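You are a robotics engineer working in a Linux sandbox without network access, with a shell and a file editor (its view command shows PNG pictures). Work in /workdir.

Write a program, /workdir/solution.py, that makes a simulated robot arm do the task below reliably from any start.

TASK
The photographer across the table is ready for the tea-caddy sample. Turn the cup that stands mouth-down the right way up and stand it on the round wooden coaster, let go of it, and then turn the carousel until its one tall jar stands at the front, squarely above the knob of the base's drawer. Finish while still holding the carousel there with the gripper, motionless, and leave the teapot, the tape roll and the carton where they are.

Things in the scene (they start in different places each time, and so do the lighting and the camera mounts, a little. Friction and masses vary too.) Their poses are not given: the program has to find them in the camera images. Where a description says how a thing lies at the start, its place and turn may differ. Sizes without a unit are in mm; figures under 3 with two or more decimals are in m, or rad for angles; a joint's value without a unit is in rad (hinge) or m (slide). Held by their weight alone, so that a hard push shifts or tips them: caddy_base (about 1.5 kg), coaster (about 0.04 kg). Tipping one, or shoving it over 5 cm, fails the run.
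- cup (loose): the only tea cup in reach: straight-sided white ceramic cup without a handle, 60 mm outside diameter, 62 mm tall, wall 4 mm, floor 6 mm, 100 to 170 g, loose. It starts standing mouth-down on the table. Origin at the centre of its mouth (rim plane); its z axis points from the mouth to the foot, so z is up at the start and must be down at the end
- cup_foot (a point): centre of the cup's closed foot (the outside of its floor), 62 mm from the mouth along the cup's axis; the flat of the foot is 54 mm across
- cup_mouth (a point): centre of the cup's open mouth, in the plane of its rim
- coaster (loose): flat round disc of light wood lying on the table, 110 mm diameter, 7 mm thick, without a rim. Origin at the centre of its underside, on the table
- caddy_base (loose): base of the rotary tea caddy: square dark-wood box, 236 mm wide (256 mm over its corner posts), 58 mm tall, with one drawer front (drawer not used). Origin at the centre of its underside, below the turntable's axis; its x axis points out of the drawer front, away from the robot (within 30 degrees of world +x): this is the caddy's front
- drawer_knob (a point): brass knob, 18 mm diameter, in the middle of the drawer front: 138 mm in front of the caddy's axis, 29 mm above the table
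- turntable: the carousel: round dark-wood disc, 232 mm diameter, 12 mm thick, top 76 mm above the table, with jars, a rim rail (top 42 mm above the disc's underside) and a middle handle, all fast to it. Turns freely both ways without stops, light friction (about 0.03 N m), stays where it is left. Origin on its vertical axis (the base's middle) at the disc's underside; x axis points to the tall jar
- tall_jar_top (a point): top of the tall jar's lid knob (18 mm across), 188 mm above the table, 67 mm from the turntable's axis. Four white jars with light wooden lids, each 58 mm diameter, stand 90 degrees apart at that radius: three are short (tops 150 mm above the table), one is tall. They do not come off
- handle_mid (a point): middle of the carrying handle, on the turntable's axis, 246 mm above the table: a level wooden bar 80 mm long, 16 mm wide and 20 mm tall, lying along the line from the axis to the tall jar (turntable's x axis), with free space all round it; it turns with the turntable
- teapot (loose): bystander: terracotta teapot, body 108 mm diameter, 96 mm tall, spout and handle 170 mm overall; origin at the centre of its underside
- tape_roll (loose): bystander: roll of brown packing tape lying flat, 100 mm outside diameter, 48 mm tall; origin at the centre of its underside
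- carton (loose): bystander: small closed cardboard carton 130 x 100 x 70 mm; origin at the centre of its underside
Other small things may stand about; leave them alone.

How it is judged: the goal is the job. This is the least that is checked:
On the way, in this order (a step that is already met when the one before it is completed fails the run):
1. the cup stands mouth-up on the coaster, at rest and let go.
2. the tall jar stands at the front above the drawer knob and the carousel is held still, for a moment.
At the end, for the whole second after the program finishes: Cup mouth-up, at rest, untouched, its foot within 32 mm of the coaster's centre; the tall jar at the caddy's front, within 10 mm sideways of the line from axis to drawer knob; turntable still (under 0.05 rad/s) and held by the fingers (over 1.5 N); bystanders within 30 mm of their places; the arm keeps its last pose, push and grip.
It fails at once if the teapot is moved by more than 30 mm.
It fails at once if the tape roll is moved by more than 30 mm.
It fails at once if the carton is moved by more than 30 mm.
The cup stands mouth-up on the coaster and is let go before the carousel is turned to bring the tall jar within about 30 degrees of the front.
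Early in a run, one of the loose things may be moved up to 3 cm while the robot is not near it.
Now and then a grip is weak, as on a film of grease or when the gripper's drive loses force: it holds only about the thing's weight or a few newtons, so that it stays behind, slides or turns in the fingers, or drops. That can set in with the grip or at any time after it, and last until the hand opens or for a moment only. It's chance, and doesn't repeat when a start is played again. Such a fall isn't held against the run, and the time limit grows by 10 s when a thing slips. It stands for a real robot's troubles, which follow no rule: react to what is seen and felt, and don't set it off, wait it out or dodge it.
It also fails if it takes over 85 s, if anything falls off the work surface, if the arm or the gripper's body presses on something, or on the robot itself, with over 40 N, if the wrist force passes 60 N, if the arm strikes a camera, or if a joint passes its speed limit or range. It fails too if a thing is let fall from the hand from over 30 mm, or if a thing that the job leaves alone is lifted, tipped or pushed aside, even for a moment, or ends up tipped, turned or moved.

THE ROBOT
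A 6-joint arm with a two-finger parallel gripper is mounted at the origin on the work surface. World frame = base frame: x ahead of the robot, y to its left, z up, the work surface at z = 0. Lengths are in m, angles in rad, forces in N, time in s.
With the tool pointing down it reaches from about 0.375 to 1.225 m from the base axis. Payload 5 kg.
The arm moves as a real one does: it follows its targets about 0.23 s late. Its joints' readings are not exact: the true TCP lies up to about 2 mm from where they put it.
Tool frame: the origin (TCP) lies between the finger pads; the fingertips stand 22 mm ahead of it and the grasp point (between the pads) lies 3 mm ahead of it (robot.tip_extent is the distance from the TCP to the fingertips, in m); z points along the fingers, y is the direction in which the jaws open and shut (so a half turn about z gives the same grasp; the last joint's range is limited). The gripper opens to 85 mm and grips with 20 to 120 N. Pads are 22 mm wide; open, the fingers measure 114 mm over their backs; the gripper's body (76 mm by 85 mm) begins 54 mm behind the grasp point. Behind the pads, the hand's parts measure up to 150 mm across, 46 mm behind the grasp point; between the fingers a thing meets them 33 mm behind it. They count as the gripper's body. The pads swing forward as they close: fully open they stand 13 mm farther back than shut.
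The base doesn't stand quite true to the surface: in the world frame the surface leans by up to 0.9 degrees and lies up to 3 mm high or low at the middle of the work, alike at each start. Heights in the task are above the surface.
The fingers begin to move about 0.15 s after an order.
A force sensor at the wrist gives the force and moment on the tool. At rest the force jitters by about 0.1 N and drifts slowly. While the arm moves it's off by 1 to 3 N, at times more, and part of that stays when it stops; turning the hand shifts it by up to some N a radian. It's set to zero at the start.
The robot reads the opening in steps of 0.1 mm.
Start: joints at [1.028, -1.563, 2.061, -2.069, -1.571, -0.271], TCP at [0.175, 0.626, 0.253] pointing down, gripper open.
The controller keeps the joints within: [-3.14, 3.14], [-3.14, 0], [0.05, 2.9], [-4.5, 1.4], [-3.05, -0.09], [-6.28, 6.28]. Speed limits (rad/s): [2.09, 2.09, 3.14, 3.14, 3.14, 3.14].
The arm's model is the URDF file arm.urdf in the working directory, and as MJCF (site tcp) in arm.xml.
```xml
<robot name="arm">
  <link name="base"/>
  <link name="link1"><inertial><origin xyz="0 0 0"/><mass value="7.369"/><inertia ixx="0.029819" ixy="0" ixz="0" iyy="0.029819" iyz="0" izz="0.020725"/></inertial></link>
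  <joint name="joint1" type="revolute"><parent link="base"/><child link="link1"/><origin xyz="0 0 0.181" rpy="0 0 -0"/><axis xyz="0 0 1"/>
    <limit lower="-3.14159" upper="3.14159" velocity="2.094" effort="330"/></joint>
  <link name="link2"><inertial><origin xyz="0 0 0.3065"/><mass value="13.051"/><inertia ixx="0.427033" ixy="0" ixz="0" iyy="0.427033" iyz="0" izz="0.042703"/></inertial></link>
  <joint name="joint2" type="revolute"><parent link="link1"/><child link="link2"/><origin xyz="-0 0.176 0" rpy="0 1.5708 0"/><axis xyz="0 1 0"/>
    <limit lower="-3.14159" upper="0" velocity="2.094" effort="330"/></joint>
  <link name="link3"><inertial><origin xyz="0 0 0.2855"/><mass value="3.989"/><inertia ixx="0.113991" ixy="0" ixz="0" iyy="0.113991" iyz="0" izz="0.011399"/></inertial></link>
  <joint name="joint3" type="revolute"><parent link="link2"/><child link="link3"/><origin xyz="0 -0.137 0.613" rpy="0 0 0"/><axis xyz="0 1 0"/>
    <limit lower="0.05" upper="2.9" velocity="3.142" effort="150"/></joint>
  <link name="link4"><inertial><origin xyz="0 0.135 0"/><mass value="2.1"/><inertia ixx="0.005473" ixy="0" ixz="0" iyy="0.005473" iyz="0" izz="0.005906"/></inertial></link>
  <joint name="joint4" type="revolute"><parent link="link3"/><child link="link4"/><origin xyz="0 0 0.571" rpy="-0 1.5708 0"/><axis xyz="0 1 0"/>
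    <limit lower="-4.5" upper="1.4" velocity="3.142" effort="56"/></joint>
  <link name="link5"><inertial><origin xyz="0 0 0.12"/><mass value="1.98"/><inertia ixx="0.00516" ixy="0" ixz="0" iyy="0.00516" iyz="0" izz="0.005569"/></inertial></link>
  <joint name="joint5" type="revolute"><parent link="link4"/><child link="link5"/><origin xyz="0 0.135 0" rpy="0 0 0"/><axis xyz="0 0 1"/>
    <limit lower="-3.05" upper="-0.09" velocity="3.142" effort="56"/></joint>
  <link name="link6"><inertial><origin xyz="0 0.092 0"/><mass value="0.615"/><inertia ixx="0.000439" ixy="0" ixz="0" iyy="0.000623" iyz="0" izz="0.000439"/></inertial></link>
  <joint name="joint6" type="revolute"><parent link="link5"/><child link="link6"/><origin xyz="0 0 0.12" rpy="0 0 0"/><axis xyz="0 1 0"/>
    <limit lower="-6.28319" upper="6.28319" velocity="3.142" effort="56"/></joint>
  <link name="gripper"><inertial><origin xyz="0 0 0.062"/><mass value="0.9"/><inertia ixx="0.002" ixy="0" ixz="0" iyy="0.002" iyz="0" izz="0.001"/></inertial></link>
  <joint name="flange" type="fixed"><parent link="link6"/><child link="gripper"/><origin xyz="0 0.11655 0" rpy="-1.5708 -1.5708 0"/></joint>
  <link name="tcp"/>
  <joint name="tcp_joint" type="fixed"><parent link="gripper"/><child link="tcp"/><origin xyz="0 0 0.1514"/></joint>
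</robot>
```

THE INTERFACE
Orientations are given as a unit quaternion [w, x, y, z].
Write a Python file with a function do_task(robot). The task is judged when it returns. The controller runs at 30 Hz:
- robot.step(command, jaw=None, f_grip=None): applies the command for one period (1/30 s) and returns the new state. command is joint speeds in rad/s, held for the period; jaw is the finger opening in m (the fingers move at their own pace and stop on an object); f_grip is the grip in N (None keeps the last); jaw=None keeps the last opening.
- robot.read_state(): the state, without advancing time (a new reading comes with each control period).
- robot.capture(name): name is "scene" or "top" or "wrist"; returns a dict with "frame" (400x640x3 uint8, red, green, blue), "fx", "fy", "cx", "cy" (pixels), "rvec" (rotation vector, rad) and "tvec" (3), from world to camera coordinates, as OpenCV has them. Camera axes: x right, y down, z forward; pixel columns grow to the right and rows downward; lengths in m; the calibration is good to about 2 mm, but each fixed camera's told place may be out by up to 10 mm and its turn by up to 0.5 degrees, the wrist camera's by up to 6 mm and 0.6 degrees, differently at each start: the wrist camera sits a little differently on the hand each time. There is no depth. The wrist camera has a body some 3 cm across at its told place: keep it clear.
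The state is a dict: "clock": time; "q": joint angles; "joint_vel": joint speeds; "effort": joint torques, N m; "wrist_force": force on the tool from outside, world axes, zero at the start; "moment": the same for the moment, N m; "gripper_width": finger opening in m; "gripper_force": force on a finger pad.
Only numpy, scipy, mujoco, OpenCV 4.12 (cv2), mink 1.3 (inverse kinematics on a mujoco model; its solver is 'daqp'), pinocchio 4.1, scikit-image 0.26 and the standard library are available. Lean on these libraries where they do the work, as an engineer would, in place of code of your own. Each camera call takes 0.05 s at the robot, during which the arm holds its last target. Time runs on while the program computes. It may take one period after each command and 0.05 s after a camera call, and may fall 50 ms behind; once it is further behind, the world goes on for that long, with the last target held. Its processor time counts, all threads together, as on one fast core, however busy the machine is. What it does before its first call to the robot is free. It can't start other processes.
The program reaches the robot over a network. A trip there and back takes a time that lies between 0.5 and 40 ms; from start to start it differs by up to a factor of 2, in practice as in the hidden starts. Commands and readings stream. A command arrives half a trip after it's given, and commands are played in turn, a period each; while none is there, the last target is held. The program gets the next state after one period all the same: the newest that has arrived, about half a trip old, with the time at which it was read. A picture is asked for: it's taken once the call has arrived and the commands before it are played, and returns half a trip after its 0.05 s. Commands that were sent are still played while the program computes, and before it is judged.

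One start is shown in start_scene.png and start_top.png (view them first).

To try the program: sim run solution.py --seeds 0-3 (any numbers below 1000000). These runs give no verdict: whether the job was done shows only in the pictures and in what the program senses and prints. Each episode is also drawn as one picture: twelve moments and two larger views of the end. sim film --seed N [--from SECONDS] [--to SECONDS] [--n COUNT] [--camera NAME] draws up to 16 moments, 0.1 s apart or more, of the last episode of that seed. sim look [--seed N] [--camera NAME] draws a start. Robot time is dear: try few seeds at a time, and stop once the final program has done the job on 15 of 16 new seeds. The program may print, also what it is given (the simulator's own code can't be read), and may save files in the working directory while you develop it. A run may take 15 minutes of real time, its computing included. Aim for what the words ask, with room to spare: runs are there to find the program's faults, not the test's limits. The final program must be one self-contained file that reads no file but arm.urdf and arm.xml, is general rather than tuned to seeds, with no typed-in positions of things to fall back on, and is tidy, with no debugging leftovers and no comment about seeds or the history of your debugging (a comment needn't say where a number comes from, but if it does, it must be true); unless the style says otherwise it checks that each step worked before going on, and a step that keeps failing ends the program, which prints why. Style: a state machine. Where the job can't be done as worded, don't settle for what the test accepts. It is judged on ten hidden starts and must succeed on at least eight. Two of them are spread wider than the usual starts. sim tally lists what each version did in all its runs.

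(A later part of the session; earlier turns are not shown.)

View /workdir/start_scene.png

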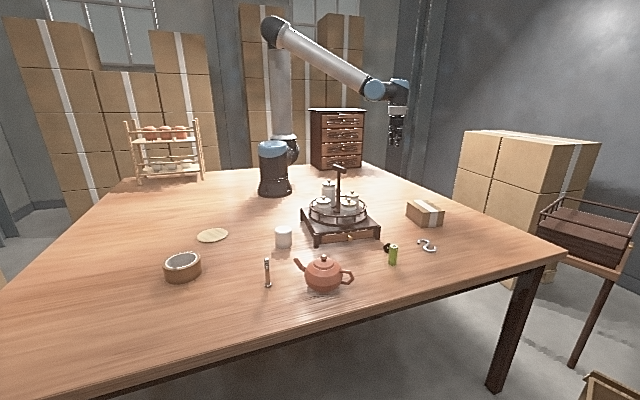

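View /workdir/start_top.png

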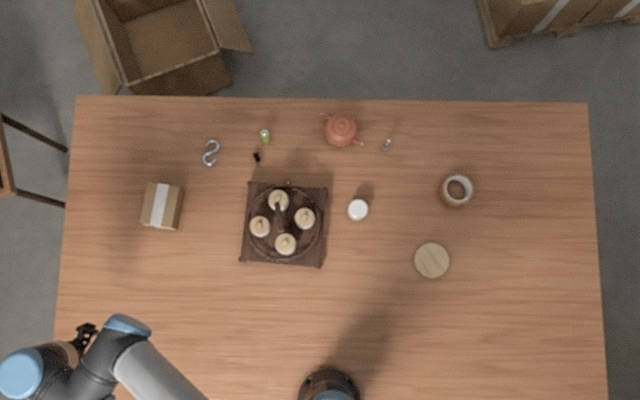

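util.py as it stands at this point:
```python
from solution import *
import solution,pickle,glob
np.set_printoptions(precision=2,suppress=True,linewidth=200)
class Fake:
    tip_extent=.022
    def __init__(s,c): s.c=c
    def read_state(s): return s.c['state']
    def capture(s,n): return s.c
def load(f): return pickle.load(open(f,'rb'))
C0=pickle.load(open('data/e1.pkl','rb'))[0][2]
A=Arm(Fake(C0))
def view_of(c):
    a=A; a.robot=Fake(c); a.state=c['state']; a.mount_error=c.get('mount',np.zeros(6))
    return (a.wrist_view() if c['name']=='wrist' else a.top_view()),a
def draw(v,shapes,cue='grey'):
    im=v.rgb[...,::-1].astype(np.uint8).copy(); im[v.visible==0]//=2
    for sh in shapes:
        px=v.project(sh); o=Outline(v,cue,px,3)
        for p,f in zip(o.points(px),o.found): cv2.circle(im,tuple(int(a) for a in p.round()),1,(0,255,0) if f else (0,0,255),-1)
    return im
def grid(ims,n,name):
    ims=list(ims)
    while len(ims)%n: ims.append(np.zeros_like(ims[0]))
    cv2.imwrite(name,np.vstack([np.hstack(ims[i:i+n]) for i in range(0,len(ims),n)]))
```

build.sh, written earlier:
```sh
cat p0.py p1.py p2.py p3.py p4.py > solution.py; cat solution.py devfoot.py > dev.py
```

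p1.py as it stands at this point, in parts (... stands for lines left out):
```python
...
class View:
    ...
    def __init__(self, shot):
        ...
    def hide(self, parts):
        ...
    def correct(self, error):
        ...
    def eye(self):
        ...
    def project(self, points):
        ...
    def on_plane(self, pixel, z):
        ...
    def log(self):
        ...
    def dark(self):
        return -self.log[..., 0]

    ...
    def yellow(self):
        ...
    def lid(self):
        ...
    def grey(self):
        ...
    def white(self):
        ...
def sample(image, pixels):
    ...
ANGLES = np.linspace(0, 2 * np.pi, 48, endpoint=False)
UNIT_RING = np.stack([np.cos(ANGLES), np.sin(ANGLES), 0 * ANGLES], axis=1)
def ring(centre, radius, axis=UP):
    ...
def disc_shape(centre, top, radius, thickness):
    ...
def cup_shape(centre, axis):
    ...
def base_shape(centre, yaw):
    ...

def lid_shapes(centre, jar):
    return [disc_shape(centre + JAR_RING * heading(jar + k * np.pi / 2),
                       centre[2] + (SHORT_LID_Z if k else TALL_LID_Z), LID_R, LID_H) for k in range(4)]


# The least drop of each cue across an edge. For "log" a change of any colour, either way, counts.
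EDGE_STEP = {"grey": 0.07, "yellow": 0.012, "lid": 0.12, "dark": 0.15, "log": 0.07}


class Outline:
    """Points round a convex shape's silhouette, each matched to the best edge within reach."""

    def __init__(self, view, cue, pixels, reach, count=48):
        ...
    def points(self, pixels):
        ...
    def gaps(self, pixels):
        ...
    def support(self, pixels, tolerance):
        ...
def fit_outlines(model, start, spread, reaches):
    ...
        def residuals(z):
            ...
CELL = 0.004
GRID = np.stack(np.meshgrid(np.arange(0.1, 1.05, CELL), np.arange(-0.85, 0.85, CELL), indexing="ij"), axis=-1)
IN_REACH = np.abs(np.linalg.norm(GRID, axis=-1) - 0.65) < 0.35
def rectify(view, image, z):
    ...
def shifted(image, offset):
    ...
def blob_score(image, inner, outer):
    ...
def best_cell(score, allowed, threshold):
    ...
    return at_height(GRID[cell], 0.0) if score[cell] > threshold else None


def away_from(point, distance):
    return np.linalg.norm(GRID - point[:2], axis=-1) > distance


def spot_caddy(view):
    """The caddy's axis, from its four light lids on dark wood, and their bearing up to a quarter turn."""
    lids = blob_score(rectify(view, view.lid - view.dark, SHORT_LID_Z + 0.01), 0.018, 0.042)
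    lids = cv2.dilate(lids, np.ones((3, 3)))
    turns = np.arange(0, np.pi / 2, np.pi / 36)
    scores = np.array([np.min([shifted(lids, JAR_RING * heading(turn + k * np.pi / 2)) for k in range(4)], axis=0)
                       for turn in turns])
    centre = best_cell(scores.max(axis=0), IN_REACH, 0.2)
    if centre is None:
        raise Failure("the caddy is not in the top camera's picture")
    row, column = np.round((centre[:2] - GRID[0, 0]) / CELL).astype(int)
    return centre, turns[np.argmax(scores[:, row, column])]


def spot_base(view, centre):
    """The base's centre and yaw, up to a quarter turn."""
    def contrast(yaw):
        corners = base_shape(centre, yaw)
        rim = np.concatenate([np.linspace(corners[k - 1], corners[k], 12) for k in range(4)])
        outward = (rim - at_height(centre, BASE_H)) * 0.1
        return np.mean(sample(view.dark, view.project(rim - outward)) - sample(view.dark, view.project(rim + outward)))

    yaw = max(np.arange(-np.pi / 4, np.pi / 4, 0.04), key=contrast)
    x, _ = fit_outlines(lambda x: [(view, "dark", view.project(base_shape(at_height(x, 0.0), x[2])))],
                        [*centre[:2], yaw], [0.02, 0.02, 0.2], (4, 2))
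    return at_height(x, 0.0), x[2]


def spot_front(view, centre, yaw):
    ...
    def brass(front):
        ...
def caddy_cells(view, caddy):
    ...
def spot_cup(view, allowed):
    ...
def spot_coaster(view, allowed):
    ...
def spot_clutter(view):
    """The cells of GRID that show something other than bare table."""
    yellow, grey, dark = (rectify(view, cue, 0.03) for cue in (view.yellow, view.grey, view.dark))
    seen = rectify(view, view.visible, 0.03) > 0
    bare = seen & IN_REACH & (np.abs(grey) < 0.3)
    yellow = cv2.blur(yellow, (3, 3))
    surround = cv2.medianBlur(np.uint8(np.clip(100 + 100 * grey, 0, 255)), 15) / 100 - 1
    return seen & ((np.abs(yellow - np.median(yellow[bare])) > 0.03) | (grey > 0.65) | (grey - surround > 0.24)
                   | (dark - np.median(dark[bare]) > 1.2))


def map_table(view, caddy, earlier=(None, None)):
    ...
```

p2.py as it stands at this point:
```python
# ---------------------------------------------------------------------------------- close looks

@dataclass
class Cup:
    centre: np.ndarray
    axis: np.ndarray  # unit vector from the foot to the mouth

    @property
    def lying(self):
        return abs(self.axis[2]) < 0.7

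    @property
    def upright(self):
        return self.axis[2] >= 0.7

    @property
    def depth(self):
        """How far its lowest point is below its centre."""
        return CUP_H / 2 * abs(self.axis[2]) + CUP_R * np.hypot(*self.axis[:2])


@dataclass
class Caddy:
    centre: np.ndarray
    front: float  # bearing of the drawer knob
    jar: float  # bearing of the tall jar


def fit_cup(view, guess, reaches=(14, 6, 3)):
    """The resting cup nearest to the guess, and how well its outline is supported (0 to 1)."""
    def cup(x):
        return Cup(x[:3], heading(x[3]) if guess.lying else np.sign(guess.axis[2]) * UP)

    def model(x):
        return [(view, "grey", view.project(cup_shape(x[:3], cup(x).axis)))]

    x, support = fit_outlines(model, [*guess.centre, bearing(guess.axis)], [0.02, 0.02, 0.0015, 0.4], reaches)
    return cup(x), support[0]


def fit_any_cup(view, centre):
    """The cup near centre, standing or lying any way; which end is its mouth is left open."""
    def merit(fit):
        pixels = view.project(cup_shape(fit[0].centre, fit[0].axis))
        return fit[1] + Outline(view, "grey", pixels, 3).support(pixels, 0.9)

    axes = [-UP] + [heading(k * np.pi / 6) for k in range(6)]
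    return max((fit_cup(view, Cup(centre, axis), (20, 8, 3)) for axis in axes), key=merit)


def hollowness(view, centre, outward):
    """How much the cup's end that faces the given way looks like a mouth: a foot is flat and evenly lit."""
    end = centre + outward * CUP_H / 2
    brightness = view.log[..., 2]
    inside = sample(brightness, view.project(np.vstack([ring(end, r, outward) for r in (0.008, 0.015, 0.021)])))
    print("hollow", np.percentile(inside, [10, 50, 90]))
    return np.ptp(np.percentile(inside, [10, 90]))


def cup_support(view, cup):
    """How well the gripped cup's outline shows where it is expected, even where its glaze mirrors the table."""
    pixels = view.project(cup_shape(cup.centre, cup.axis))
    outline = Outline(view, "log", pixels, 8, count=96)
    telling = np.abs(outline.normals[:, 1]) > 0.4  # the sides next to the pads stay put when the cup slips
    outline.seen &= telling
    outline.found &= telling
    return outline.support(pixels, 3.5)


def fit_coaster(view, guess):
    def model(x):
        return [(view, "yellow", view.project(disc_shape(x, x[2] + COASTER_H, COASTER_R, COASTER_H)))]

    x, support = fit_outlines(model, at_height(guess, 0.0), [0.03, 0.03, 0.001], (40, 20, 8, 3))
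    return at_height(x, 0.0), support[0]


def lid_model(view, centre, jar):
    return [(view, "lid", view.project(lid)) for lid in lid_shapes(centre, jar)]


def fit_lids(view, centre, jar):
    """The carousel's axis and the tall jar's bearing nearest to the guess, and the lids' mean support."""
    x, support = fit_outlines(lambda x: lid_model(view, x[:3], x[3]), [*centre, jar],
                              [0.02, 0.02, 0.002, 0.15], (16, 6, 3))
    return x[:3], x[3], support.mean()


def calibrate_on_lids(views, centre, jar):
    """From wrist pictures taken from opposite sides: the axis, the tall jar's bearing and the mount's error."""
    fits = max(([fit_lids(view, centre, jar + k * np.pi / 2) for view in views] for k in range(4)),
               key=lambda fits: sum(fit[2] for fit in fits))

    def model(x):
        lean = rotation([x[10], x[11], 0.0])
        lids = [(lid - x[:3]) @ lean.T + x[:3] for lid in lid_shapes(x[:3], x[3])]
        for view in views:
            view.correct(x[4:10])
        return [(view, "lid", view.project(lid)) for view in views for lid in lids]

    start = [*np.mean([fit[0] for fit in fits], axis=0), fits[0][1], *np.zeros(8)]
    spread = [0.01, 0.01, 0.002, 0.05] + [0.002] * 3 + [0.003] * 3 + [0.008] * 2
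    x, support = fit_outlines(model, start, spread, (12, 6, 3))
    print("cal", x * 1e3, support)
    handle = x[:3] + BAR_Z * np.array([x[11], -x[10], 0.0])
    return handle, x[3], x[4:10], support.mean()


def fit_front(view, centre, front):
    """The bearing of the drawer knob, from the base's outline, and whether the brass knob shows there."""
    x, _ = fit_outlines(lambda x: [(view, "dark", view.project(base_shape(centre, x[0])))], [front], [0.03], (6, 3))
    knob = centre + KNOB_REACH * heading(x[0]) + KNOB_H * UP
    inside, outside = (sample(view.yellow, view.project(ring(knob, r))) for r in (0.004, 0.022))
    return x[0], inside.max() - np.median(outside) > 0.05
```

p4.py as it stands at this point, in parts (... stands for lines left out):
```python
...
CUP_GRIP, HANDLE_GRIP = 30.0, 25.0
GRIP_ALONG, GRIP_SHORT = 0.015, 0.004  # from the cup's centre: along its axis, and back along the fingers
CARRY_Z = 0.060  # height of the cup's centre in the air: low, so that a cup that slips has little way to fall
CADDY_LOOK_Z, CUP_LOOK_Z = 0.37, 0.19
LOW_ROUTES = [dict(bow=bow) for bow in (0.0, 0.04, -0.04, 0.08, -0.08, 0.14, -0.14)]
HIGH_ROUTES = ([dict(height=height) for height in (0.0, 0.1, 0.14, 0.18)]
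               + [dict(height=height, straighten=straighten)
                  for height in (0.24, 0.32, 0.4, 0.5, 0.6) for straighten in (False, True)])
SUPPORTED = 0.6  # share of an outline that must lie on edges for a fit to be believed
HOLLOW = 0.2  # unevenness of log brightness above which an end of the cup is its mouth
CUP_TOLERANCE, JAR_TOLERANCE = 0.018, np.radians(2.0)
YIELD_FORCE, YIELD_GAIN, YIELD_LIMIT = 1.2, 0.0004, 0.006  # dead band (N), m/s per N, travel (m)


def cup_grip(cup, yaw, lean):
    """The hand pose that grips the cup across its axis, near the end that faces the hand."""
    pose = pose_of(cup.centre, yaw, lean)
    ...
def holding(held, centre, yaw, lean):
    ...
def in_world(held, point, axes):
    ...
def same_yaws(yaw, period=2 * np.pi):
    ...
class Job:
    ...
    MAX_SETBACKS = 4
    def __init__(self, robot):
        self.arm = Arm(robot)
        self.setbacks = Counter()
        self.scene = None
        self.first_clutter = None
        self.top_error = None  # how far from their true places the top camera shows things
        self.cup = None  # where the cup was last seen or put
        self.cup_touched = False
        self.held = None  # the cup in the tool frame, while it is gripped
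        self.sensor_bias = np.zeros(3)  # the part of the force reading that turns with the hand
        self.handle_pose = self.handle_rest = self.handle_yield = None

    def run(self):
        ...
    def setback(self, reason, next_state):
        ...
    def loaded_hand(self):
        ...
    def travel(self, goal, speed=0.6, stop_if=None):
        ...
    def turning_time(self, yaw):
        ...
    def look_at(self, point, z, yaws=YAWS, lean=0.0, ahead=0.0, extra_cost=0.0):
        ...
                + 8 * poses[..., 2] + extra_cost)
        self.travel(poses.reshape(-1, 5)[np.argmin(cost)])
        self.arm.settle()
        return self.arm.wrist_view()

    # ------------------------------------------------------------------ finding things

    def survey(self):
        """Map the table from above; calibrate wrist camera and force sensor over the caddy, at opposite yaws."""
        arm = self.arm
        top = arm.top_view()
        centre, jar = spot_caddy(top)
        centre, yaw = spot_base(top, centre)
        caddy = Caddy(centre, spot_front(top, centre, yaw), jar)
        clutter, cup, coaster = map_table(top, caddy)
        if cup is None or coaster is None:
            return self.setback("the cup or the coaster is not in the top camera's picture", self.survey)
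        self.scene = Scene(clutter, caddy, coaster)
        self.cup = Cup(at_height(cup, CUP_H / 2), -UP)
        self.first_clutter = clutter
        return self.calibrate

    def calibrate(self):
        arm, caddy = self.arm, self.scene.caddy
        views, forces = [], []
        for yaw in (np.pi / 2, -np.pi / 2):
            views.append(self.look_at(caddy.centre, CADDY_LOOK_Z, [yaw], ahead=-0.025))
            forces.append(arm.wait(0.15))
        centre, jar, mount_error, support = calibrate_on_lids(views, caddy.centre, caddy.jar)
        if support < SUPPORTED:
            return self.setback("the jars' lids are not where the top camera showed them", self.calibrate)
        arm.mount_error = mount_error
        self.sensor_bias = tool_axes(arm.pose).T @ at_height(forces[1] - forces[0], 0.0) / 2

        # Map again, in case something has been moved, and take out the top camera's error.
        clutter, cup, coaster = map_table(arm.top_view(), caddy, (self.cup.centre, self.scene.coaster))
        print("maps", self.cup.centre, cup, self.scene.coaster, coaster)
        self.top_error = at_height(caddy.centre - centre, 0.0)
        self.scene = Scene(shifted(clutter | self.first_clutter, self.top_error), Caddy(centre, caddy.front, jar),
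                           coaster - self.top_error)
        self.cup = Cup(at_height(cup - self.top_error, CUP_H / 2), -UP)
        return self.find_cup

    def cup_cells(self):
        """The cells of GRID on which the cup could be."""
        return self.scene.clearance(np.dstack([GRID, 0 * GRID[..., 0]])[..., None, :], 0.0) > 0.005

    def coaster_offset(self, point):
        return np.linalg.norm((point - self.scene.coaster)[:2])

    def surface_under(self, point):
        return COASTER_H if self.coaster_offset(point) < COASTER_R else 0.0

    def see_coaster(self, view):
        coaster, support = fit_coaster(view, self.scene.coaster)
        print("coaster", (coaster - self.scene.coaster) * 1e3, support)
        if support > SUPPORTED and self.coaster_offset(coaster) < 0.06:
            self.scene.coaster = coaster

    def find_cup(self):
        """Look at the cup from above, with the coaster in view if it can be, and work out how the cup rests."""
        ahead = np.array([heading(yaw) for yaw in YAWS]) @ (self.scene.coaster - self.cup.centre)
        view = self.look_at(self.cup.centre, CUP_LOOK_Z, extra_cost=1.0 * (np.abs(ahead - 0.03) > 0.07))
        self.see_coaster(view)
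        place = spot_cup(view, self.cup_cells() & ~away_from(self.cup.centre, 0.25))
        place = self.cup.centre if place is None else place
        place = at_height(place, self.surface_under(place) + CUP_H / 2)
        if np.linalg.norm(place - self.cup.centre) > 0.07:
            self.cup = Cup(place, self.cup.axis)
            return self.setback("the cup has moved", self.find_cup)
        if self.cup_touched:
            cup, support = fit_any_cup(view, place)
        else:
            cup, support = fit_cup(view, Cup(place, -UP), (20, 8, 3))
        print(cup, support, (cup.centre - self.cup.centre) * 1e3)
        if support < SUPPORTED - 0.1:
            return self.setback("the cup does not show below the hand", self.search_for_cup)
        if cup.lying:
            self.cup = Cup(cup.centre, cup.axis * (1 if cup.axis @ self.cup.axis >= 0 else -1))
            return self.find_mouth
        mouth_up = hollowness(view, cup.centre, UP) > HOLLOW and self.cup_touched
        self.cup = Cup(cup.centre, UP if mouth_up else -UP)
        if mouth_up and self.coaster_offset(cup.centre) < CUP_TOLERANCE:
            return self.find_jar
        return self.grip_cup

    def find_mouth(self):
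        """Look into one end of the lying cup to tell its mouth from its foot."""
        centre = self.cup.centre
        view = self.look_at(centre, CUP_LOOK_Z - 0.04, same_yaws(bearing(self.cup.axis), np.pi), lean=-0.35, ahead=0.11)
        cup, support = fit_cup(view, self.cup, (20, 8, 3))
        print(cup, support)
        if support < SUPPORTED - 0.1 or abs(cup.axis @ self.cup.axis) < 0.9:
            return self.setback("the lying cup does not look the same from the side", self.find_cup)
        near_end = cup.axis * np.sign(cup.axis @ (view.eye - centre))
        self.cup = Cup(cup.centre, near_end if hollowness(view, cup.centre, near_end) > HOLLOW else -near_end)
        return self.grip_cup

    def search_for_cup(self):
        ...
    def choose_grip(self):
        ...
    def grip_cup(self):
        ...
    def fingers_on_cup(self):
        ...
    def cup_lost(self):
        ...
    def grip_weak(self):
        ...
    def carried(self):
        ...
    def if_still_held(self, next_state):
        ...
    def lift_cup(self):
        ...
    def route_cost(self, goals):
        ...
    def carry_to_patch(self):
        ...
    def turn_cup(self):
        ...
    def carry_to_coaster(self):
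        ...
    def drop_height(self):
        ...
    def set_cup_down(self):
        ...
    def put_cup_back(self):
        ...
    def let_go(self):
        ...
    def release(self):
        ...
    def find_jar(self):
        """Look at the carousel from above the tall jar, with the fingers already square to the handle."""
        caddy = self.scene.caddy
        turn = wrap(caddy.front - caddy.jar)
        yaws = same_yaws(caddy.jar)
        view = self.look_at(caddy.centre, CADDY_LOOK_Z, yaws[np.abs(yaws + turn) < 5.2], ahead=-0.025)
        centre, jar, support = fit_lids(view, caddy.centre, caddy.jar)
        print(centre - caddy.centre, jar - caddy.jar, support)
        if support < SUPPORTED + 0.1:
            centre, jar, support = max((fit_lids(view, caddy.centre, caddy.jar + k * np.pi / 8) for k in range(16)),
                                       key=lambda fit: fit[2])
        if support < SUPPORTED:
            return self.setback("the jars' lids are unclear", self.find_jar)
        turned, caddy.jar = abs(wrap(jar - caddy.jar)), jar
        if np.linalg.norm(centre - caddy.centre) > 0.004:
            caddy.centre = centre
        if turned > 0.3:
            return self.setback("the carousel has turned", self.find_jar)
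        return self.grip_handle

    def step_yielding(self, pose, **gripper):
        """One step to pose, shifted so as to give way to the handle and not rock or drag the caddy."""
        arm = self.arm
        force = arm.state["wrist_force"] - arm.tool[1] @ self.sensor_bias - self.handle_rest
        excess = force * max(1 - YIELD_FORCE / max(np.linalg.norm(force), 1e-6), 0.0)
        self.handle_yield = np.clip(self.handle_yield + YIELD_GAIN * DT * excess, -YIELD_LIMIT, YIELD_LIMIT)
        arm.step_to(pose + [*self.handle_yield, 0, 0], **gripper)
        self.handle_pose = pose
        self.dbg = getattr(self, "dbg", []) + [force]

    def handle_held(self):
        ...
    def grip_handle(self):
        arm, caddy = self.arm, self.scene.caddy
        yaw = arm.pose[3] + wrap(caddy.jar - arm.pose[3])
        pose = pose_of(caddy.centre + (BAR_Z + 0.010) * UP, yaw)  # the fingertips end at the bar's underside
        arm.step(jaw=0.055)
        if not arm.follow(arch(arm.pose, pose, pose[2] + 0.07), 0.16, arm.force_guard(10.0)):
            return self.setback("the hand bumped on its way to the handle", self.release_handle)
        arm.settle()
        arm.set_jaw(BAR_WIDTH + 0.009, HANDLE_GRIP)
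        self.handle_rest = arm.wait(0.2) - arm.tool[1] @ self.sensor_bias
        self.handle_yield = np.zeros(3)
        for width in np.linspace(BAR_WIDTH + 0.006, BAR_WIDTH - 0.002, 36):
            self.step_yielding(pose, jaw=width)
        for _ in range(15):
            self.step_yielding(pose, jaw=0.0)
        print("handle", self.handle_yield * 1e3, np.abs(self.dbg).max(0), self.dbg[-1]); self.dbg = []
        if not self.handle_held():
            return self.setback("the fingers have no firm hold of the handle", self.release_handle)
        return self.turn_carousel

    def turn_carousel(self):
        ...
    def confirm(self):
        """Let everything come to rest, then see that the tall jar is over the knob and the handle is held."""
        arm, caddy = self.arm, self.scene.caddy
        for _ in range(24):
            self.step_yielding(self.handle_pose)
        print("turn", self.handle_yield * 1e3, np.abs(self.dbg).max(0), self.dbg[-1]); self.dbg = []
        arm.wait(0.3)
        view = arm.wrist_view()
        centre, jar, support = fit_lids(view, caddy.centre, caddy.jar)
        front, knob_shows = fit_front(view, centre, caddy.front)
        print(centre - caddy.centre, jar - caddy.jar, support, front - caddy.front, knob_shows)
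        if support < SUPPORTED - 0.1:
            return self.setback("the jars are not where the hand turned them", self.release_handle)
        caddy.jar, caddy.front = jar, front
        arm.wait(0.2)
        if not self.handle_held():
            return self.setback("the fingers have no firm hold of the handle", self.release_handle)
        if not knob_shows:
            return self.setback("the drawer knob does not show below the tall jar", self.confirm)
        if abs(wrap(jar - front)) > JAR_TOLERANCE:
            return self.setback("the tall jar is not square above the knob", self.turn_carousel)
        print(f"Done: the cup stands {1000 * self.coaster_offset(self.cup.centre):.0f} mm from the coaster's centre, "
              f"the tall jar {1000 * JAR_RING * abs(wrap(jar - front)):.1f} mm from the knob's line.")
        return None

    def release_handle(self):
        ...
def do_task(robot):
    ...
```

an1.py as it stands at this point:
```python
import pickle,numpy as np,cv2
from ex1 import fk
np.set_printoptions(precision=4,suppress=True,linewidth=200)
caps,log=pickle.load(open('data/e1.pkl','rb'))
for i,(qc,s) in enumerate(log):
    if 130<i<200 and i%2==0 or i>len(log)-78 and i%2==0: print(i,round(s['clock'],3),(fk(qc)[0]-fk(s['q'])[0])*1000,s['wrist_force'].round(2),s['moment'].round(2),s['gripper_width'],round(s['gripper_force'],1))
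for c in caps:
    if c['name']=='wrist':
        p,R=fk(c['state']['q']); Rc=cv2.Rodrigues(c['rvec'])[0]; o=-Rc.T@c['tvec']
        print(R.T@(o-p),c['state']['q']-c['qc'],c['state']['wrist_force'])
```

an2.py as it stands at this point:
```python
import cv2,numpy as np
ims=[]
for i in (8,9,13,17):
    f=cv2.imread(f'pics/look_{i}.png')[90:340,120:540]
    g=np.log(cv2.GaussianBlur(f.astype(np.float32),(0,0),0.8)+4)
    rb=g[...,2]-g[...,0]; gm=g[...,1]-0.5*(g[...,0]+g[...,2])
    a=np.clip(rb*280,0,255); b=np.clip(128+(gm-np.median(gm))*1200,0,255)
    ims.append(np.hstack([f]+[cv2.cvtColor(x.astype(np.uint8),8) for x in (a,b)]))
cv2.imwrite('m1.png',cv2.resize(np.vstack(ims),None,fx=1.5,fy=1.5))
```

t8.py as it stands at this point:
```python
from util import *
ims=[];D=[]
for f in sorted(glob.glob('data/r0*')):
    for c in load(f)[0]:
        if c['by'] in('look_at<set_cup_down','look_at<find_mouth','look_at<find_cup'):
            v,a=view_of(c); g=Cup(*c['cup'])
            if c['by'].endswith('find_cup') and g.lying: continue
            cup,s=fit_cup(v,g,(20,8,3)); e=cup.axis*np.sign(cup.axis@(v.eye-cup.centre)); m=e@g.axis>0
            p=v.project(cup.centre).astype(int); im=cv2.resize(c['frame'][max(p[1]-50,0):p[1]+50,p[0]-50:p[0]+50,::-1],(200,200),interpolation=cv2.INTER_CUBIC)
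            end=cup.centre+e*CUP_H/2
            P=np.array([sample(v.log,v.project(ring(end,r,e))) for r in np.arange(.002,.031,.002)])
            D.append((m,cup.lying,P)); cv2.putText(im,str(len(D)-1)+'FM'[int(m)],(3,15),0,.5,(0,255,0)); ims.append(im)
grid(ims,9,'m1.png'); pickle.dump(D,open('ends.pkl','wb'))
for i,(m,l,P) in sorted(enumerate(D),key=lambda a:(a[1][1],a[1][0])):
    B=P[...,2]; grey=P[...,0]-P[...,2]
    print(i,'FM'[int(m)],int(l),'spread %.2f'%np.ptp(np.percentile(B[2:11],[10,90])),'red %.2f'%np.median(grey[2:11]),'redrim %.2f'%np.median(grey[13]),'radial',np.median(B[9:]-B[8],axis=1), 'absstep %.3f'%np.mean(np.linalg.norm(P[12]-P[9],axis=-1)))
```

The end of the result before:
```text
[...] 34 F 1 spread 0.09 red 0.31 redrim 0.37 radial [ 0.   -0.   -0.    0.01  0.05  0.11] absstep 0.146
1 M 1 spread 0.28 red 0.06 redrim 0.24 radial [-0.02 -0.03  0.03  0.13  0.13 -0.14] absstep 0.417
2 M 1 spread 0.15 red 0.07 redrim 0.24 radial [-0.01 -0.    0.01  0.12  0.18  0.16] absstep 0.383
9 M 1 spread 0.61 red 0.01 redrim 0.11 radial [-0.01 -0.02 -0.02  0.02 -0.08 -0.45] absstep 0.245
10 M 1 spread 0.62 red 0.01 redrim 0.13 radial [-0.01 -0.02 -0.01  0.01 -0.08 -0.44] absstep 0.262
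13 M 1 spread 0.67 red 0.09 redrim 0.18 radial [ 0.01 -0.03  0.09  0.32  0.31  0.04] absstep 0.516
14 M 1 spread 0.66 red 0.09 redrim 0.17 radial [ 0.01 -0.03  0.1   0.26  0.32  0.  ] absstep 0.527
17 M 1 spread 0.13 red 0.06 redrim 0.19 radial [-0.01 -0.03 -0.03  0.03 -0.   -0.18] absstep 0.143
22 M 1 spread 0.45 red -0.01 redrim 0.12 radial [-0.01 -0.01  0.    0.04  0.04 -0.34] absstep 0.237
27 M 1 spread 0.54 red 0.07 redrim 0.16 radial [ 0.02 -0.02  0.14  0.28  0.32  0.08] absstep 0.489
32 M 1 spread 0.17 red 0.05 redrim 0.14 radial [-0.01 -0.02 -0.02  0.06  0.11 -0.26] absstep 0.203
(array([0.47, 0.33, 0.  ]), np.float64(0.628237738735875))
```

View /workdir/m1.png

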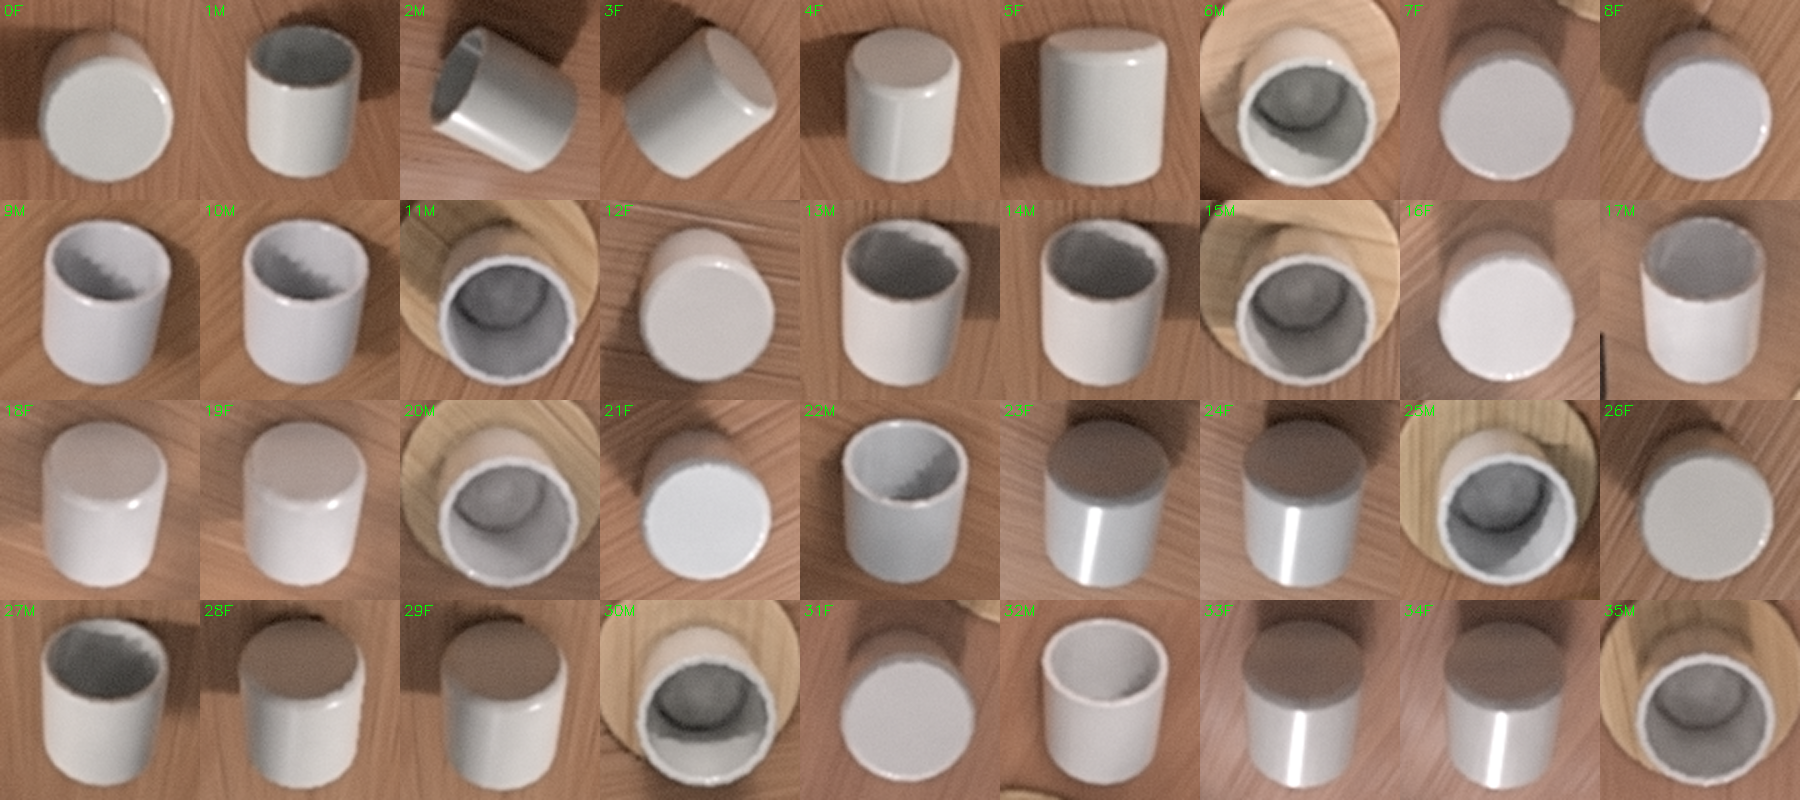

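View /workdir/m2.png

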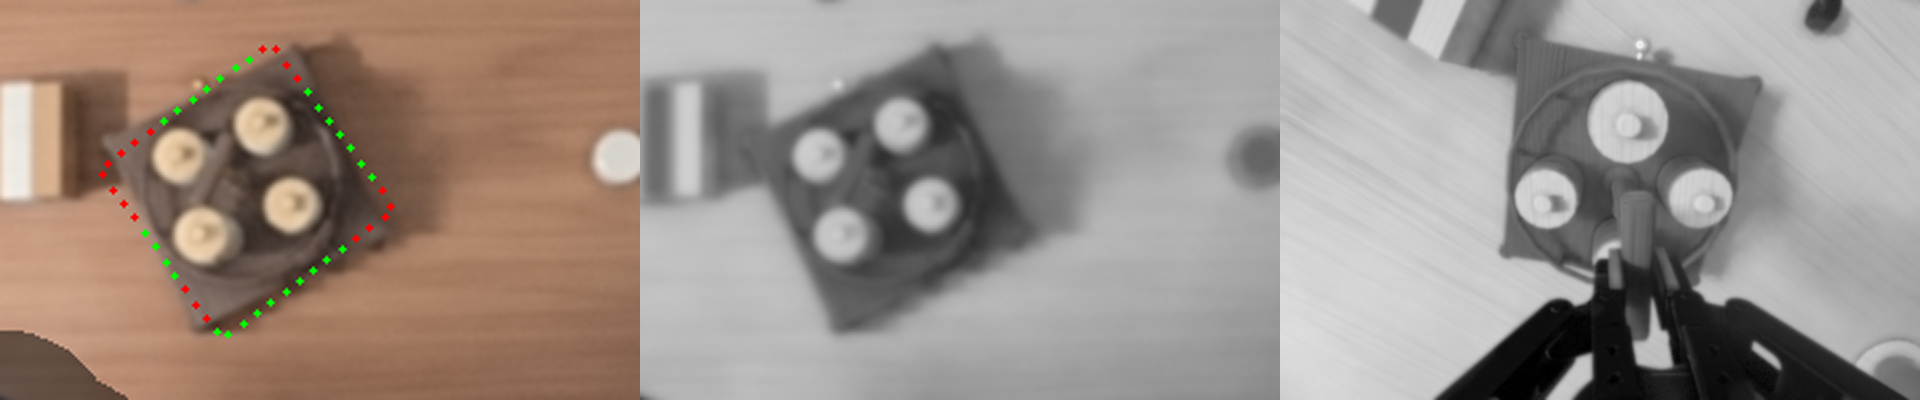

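```bash
cd /workdir; python - <<'E'
def rep(a,b):
    global s
    assert a in s, a
    s=s.replace(a,b)
s=open('p1.py').read()
rep('''        return -self.log[..., 0]
''','''        """High on dark wood and on grey, also where glare makes them as bright as the shaded table."""
        return -np.log(np.maximum(self.rgb[..., 0] - 0.8 * self.rgb[..., 2], 10))
''')
rep('"dark": 0.15','"dark": 0.08')
rep('''    yellow, grey, dark = (rectify(view, cue, 0.03) for cue in (view.yellow, view.grey, view.dark))''','''    yellow, grey, light = (rectify(view, cue, 0.03) for cue in (view.yellow, view.grey, view.log[..., 0]))''')
rep("(dark - np.median(dark[bare]) > 1.2)","(np.median(light[bare]) - light > 1.2)")
a,b=s.index("def spot_caddy"),s.index("def spot_base")
s=s[:a]+'''def spot_caddy(view, allowed):
    """The caddy's axis and the tall jar's likely bearing, from the ring of four light lids."""
    tall, short = (blob_score(rectify(view, view.lid, z), 0.018, 0.040) for z in (TALL_LID_Z, SHORT_LID_Z))
    best, best_score = None, 0.2
    for jar in np.radians(np.arange(0, 360, 6)):
        lids = [shifted(short if k else tall, JAR_RING * heading(jar + k * np.pi / 2)) for k in range(4)]
        score = (sum(lids) / 4 + np.min(lids, axis=0)) / 2 * allowed
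        cell = np.unravel_index(np.argmax(score), score.shape)
        if score[cell] > best_score:
            best, best_score = (at_height(GRID[cell], 0.0), jar), score[cell]
    print("spot_caddy", best_score)
    return best


'''+s[b:]
rep("[0.02, 0.02, 0.2], (4, 2))","[0.01, 0.01, 0.2], (5, 3, 2))")
open('p1.py','w').write(s)

s=open('p2.py').read()
a,b=s.index("def hollowness"),s.index("def cup_support")
s=s[:a]+'''def end_is_mouth(view, cup, outward):
    """Whether the end of the cup that faces the given way is its mouth.

    The inside is unevenly lit and colourless. The foot is even, and mirrors the reddish table when the cup lies.
    """
    end = cup.centre + outward * CUP_H / 2
    inside = sample(view.log, view.project(np.vstack([ring(end, r, outward) for r in (0.008, 0.015, 0.021)])))
    unevenness = np.ptp(np.percentile(inside[:, 2], [10, 90]))
    if not cup.lying:
        print("hollow", unevenness)
        return unevenness > 0.15
    side = sample(view.log, view.project(cup.centre + CUP_R * UP + np.outer(np.linspace(-0.02, 0.02, 9), outward)))
    tint = np.median(inside[:, 0] - inside[:, 2]) - np.median(side[:, 0] - side[:, 2])
    print("hollow", unevenness, tint, unevenness - 2 * tint)
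    return unevenness - 2 * tint > 0.0


'''+s[b:]
a=s.index("def calibrate_on_lids")
s=s[:a]+'''def find_lids(view, near):
    """Like fit_lids, knowing only roughly where the carousel is and not how it is turned."""
    centre, jar = spot_caddy(view, ~away_from(near, 0.07)) or (near, 0.0)
    return max((fit_lids(view, centre, jar + k * np.pi / 2) for k in range(4)), key=lambda fit: fit[2])


def calibrate_on_lids(views, centre, jar):
    """Fit the carousel, the table's lean and the wrist camera's mounting error to pictures from several sides.

    Returns the axis, the tall jar's bearing, the table's normal, the mounting error, and whether all agree.
    """
    def model(x):
        lean = rotation([x[10], x[11], 0.0])
        lids = [(lid - x[:3]) @ lean.T + x[:3] for lid in lid_shapes(x[:3], x[3])]
        for view in views:
            view.correct(x[4:10])
        return [(view, "lid", view.project(lid)) for view in views for lid in lids]

    spread = [0.01, 0.01, 0.002, 0.05] + [0.002] * 3 + [0.003] * 3 + [0.008] * 2
    x, support = fit_outlines(model, [*centre, jar, *np.zeros(8)], spread, (16, 8, 3))
    normal = np.array([x[11], -x[10], 1.0])
    scatter = np.ptp([fit_lids(view, x[:3], x[3])[0][:2] for view in views], axis=0).max()
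    print("cal", x * 1e3, support.mean(), scatter)
    return x[:3] + SHORT_LID_Z * (normal - UP), x[3], normal, x[4:10], support.mean() > SUPPORTED and scatter < 0.0015


def fit_front(view, centre, near):
    """The bearing of the drawer knob, from the knob and the base's outline; None unless both show and agree."""
    def brass(front):
        knob = centre + KNOB_REACH * heading(front) + KNOB_H * UP
        inside, outside = (sample(view.yellow, view.project(ring(knob, r))) for r in (0.005, 0.018))
        return inside.mean() - np.percentile(outside, 75)

    knob = max(near + np.radians(np.arange(-25, 25.1, 0.5)), key=brass)
    x, support = fit_outlines(lambda x: [(view, "dark", view.project(base_shape(at_height(x, centre[2]), x[2])))],
                              [*centre[:2], knob], [0.002, 0.002, 0.03], (6, 3))
    print("front", np.degrees([knob - near, x[2] - near]), brass(knob), support)
    return x[2] if brass(knob) > 0.03 and abs(x[2] - knob) < np.radians(3) else None


'''
rep('''@dataclass
class Cup''','''SUPPORTED = 0.6  # share of an outline that must lie on edges for a fit to be believed


@dataclass
class Cup''')
open('p2.py','w').write(s)

s=open('p4.py').read()
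rep("SUPPORTED = 0.6  # share of an outline that must lie on edges for a fit to be believed\n","")
a,b=s.index("HOLLOW = "),s.index("CUP_TOLERANCE, ")
s=s[:a]+s[b:]
a,b=s.index("    def survey"),s.index("    def cup_cells")
s=s[:a]+'''    def survey(self):
        """Map the table from above."""
        top = self.arm.top_view()
        lids = spot_caddy(top, IN_REACH)
        if lids is None:
            return self.setback("the caddy is not in the top camera's picture", self.survey)
        centre, yaw = spot_base(top, lids[0])
        caddy = Caddy(centre, spot_front(top, centre, yaw), lids[1])
        clutter, cup, coaster = map_table(top, caddy)
        if cup is None or coaster is None:
            return self.setback("the cup or the coaster is not in the top camera's picture", self.survey)
        self.top_map = clutter, caddy, cup, coaster
        self.scene = Scene(clutter, caddy, coaster)
        self.cup = Cup(at_height(cup, CUP_H / 2), -UP)
        return self.calibrate

    def calibrate(self):
        """Turn the hand above the jars, to find the wrist camera's mounting error and the force sensor's bias."""
        arm, caddy = self.arm, self.scene.caddy
        views, forces = [], []
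        for yaw in np.copysign(np.pi / 2, arm.pose[3]) * np.array([1, 0, -1]):
            views.append(self.look_at(caddy.centre, CADDY_LOOK_Z, [yaw], ahead=-0.025))
            forces.append(arm.wait(0.1))
        centre, jar, _ = max((find_lids(view, caddy.centre) for view in views[::2]), key=lambda fit: fit[2])
        centre, jar, self.table_normal, mount_error, agree = calibrate_on_lids(views, centre, jar)
        self.scene.caddy = Caddy(centre, caddy.front, jar)
        if not agree:
            return self.setback("the pictures of the jars disagree", self.calibrate)
        arm.mount_error = mount_error
        self.sensor_bias = tool_axes(arm.pose).T @ at_height(forces[2] - forces[0], 0.0) / 2
        return self.update_map

    def update_map(self):
        """Map again, in case something has been moved, and take out the top camera's error."""
        clutter, caddy, cup, coaster = self.top_map
        later_clutter, cup, coaster = map_table(self.arm.top_view(), caddy, (cup, coaster))
        print("maps", *self.top_map[2:], cup, coaster)
        clutter = clutter | later_clutter
        self.scene = Scene(clutter, self.scene.caddy, coaster)
        self.cup = Cup(at_height(cup, CUP_H / 2), -UP)
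        view = self.look_at_cup()
        near_cup = spot_cup(view, ~away_from(cup, 0.06))
        near_coaster, support = fit_coaster(view, coaster)
        errors = [caddy.centre - self.scene.caddy.centre, 0 * UP if near_cup is None else cup - near_cup,
                  coaster - near_coaster if support > SUPPORTED else 0 * UP]
        print("errors", np.array(errors)[:, :2].ravel() * 1e3)
        self.top_error = at_height(np.median(errors, axis=0), 0.0)
        self.scene = Scene(shifted(clutter, self.top_error), self.scene.caddy, coaster - self.top_error)
        return lambda: self.read_cup(view)

'''+s[b:]
rep("        return lambda: self.read_cup(view)\n","        return self.read_cup(view)\n")
rep('''    def find_cup(self):
        """Look at the cup from above, with the coaster in view if it can be, and work out how the cup rests."""
''','''    def look_at_cup(self):
        """A wrist picture from above the cup, with the coaster in view if it can be."""
''')
rep('''        view = self.look_at(self.cup.centre, CUP_LOOK_Z, extra_cost=1.0 * (np.abs(ahead - 0.03) > 0.07))
''','''        return self.look_at(self.cup.centre, CUP_LOOK_Z, extra_cost=1.0 * (np.abs(ahead - 0.03) > 0.07))

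    def find_cup(self):
        return self.read_cup(self.look_at_cup())

    def read_cup(self, view):
        """Work out from the picture how the cup rests, and so what is to be done next."""
''')
rep("hollowness(view, cup.centre, UP) > HOLLOW and self.cup_touched","end_is_mouth(view, cup, UP) and self.cup_touched")
rep("hollowness(view, cup.centre, near_end) > HOLLOW","end_is_mouth(view, cup, near_end)")
rep("        self.first_clutter = None\n","        self.top_map = None  # clutter, caddy, cup and coaster as the top camera first showed them\n")
rep("        self.cup = None  #","        self.table_normal = UP\n        self.cup = None  #")
a,b=s.index("        centre, jar, support = fit_lids(view, caddy.centre, caddy.jar)\n        print(centre - caddy.centre, jar - caddy.jar, support)"),s.index("    def step_yielding")
s=s[:a]+'''        centre, jar, support = find_lids(view, caddy.centre)
        print(centre - caddy.centre, wrap(jar - caddy.jar), support)
        if support < SUPPORTED:
            return self.setback("the jars' lids are unclear", self.find_jar)
        turned = abs(wrap(jar - caddy.jar))
        caddy.centre, caddy.jar = centre, jar
        if turned > 0.3:
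            return self.setback("the carousel has turned", self.find_jar)
        return self.grip_handle

'''+s[b:]
rep('''        pose = pose_of(caddy.centre + (BAR_Z + 0.010) * UP, yaw)  # the fingertips end at the bar's underside
''','''        bar = caddy.centre + SHORT_LID_Z * UP + (BAR_Z - SHORT_LID_Z) * self.table_normal
        pose = pose_of(bar + 0.010 * UP, yaw)  # the fingertips end at the bar's underside
''')
rep('''        front, knob_shows = fit_front(view, centre, caddy.front)
        print(centre - caddy.centre, jar - caddy.jar, support, front - caddy.front, knob_shows)
''','''        front = fit_front(view, centre, caddy.front)
        print(centre - caddy.centre, jar - caddy.jar, support)
''')
rep('''        caddy.jar, caddy.front = jar, front
        arm.wait(0.2)
''','''        arm.wait(0.2)
''')
rep('''        if not knob_shows:
            return self.setback("the drawer knob does not show below the tall jar", self.confirm)
''','''        if front is None:
            return self.setback("the drawer knob does not show below the tall jar", self.confirm)
        caddy.jar, caddy.front = jar, front
''')
open('p4.py','w').write(s)
E
sh build.sh
cat > t10.py <<'E'
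from util import *
import io,contextlib,time,sys
def quiet(f,*a):
    o=io.StringIO()
    with contextlib.redirect_stdout(o): r=f(*a)
    return r,o.getvalue().strip().replace('\n',' | ')
c0=load('data/e1.pkl')[0][0]; ims=[]; sc=[]
for i in range(8,56):
    c=dict(c0); c['frame']=cv2.imread(f'pics/look_{i}.png')[...,::-1].copy()
    v,_=view_of(c); t=time.process_time(); (cad,jar),o=quiet(spot_caddy,v,IN_REACH); t=time.process_time()-t; sc.append(float(o.split()[1])); cad,yaw=spot_base(v,cad)
    p=v.project(cad).astype(int); im=v.rgb[...,::-1].astype(np.uint8)[p[1]-65:p[1]+65,p[0]-65:p[0]+65]; im=cv2.resize(im,(240,240))
    cv2.polylines(im,[((v.project(base_shape(cad,yaw))-p+65.5)*240/130).astype(int)],True,(0,255,0)); ims.append(im)
print(np.sort(sc)[[0,1,24,-1]],t); grid(ims,8,'m1.png')
for f in sorted(glob.glob('data/r0*')):
    caps=load(f)[0]; print(f); done=False
    for c in caps:
        if c['by'].startswith('survey') and c['state']['clock']<1:
            v,_=view_of(c); cad,yaw=spot_base(v,quiet(spot_caddy,v,IN_REACH)[0][0]); top=spot_front(v,cad,yaw)
        if c['by'].startswith(('confirm','turn_car')) and not done:
            done=True; v,a=view_of(c); ce,fr,j=c['caddy']; r=fit_lids(v,ce,fr); print('   ',quiet(fit_front,v,r[0],top)[1])
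        if c['by'] in ('look_at<calibrate','look_at<find_jar') and 'r004' not in f:
            v,a=view_of(c); r,o=quiet(find_lids,v,c['caddy'][0]+[.02,-.02,0]); print('      lids',o,'%.2f %.2f'%(wrap(r[1]),r[2]))
        if c['by'] in('look_at<set_cup_down',):
            v,a=view_of(c); cup,s=fit_cup(v,Cup(*c['cup']),(20,8,3)); e=cup.axis*np.sign(cup.axis@(v.eye-cup.centre))
            print('        ','mouth' if e@c['cup'][1]>0 else 'foot ',*quiet(end_is_mouth,v,cup,e))
E
python t10.py
```

View /workdir/m1.png

```text
Traceback (most recent call last):
  File "/workdir/t10.py", line 10, in <module>
    v,_=view_of(c); t=time.process_time(); (cad,jar),o=quiet(spot_caddy,v,IN_REACH); t=time.process_time()-t; sc.append(float(o.split()[1])); cad,yaw=spot_base(v,cad)
                                           ^^^^^^^^^
TypeError: cannot unpack non-iterable NoneType object
```

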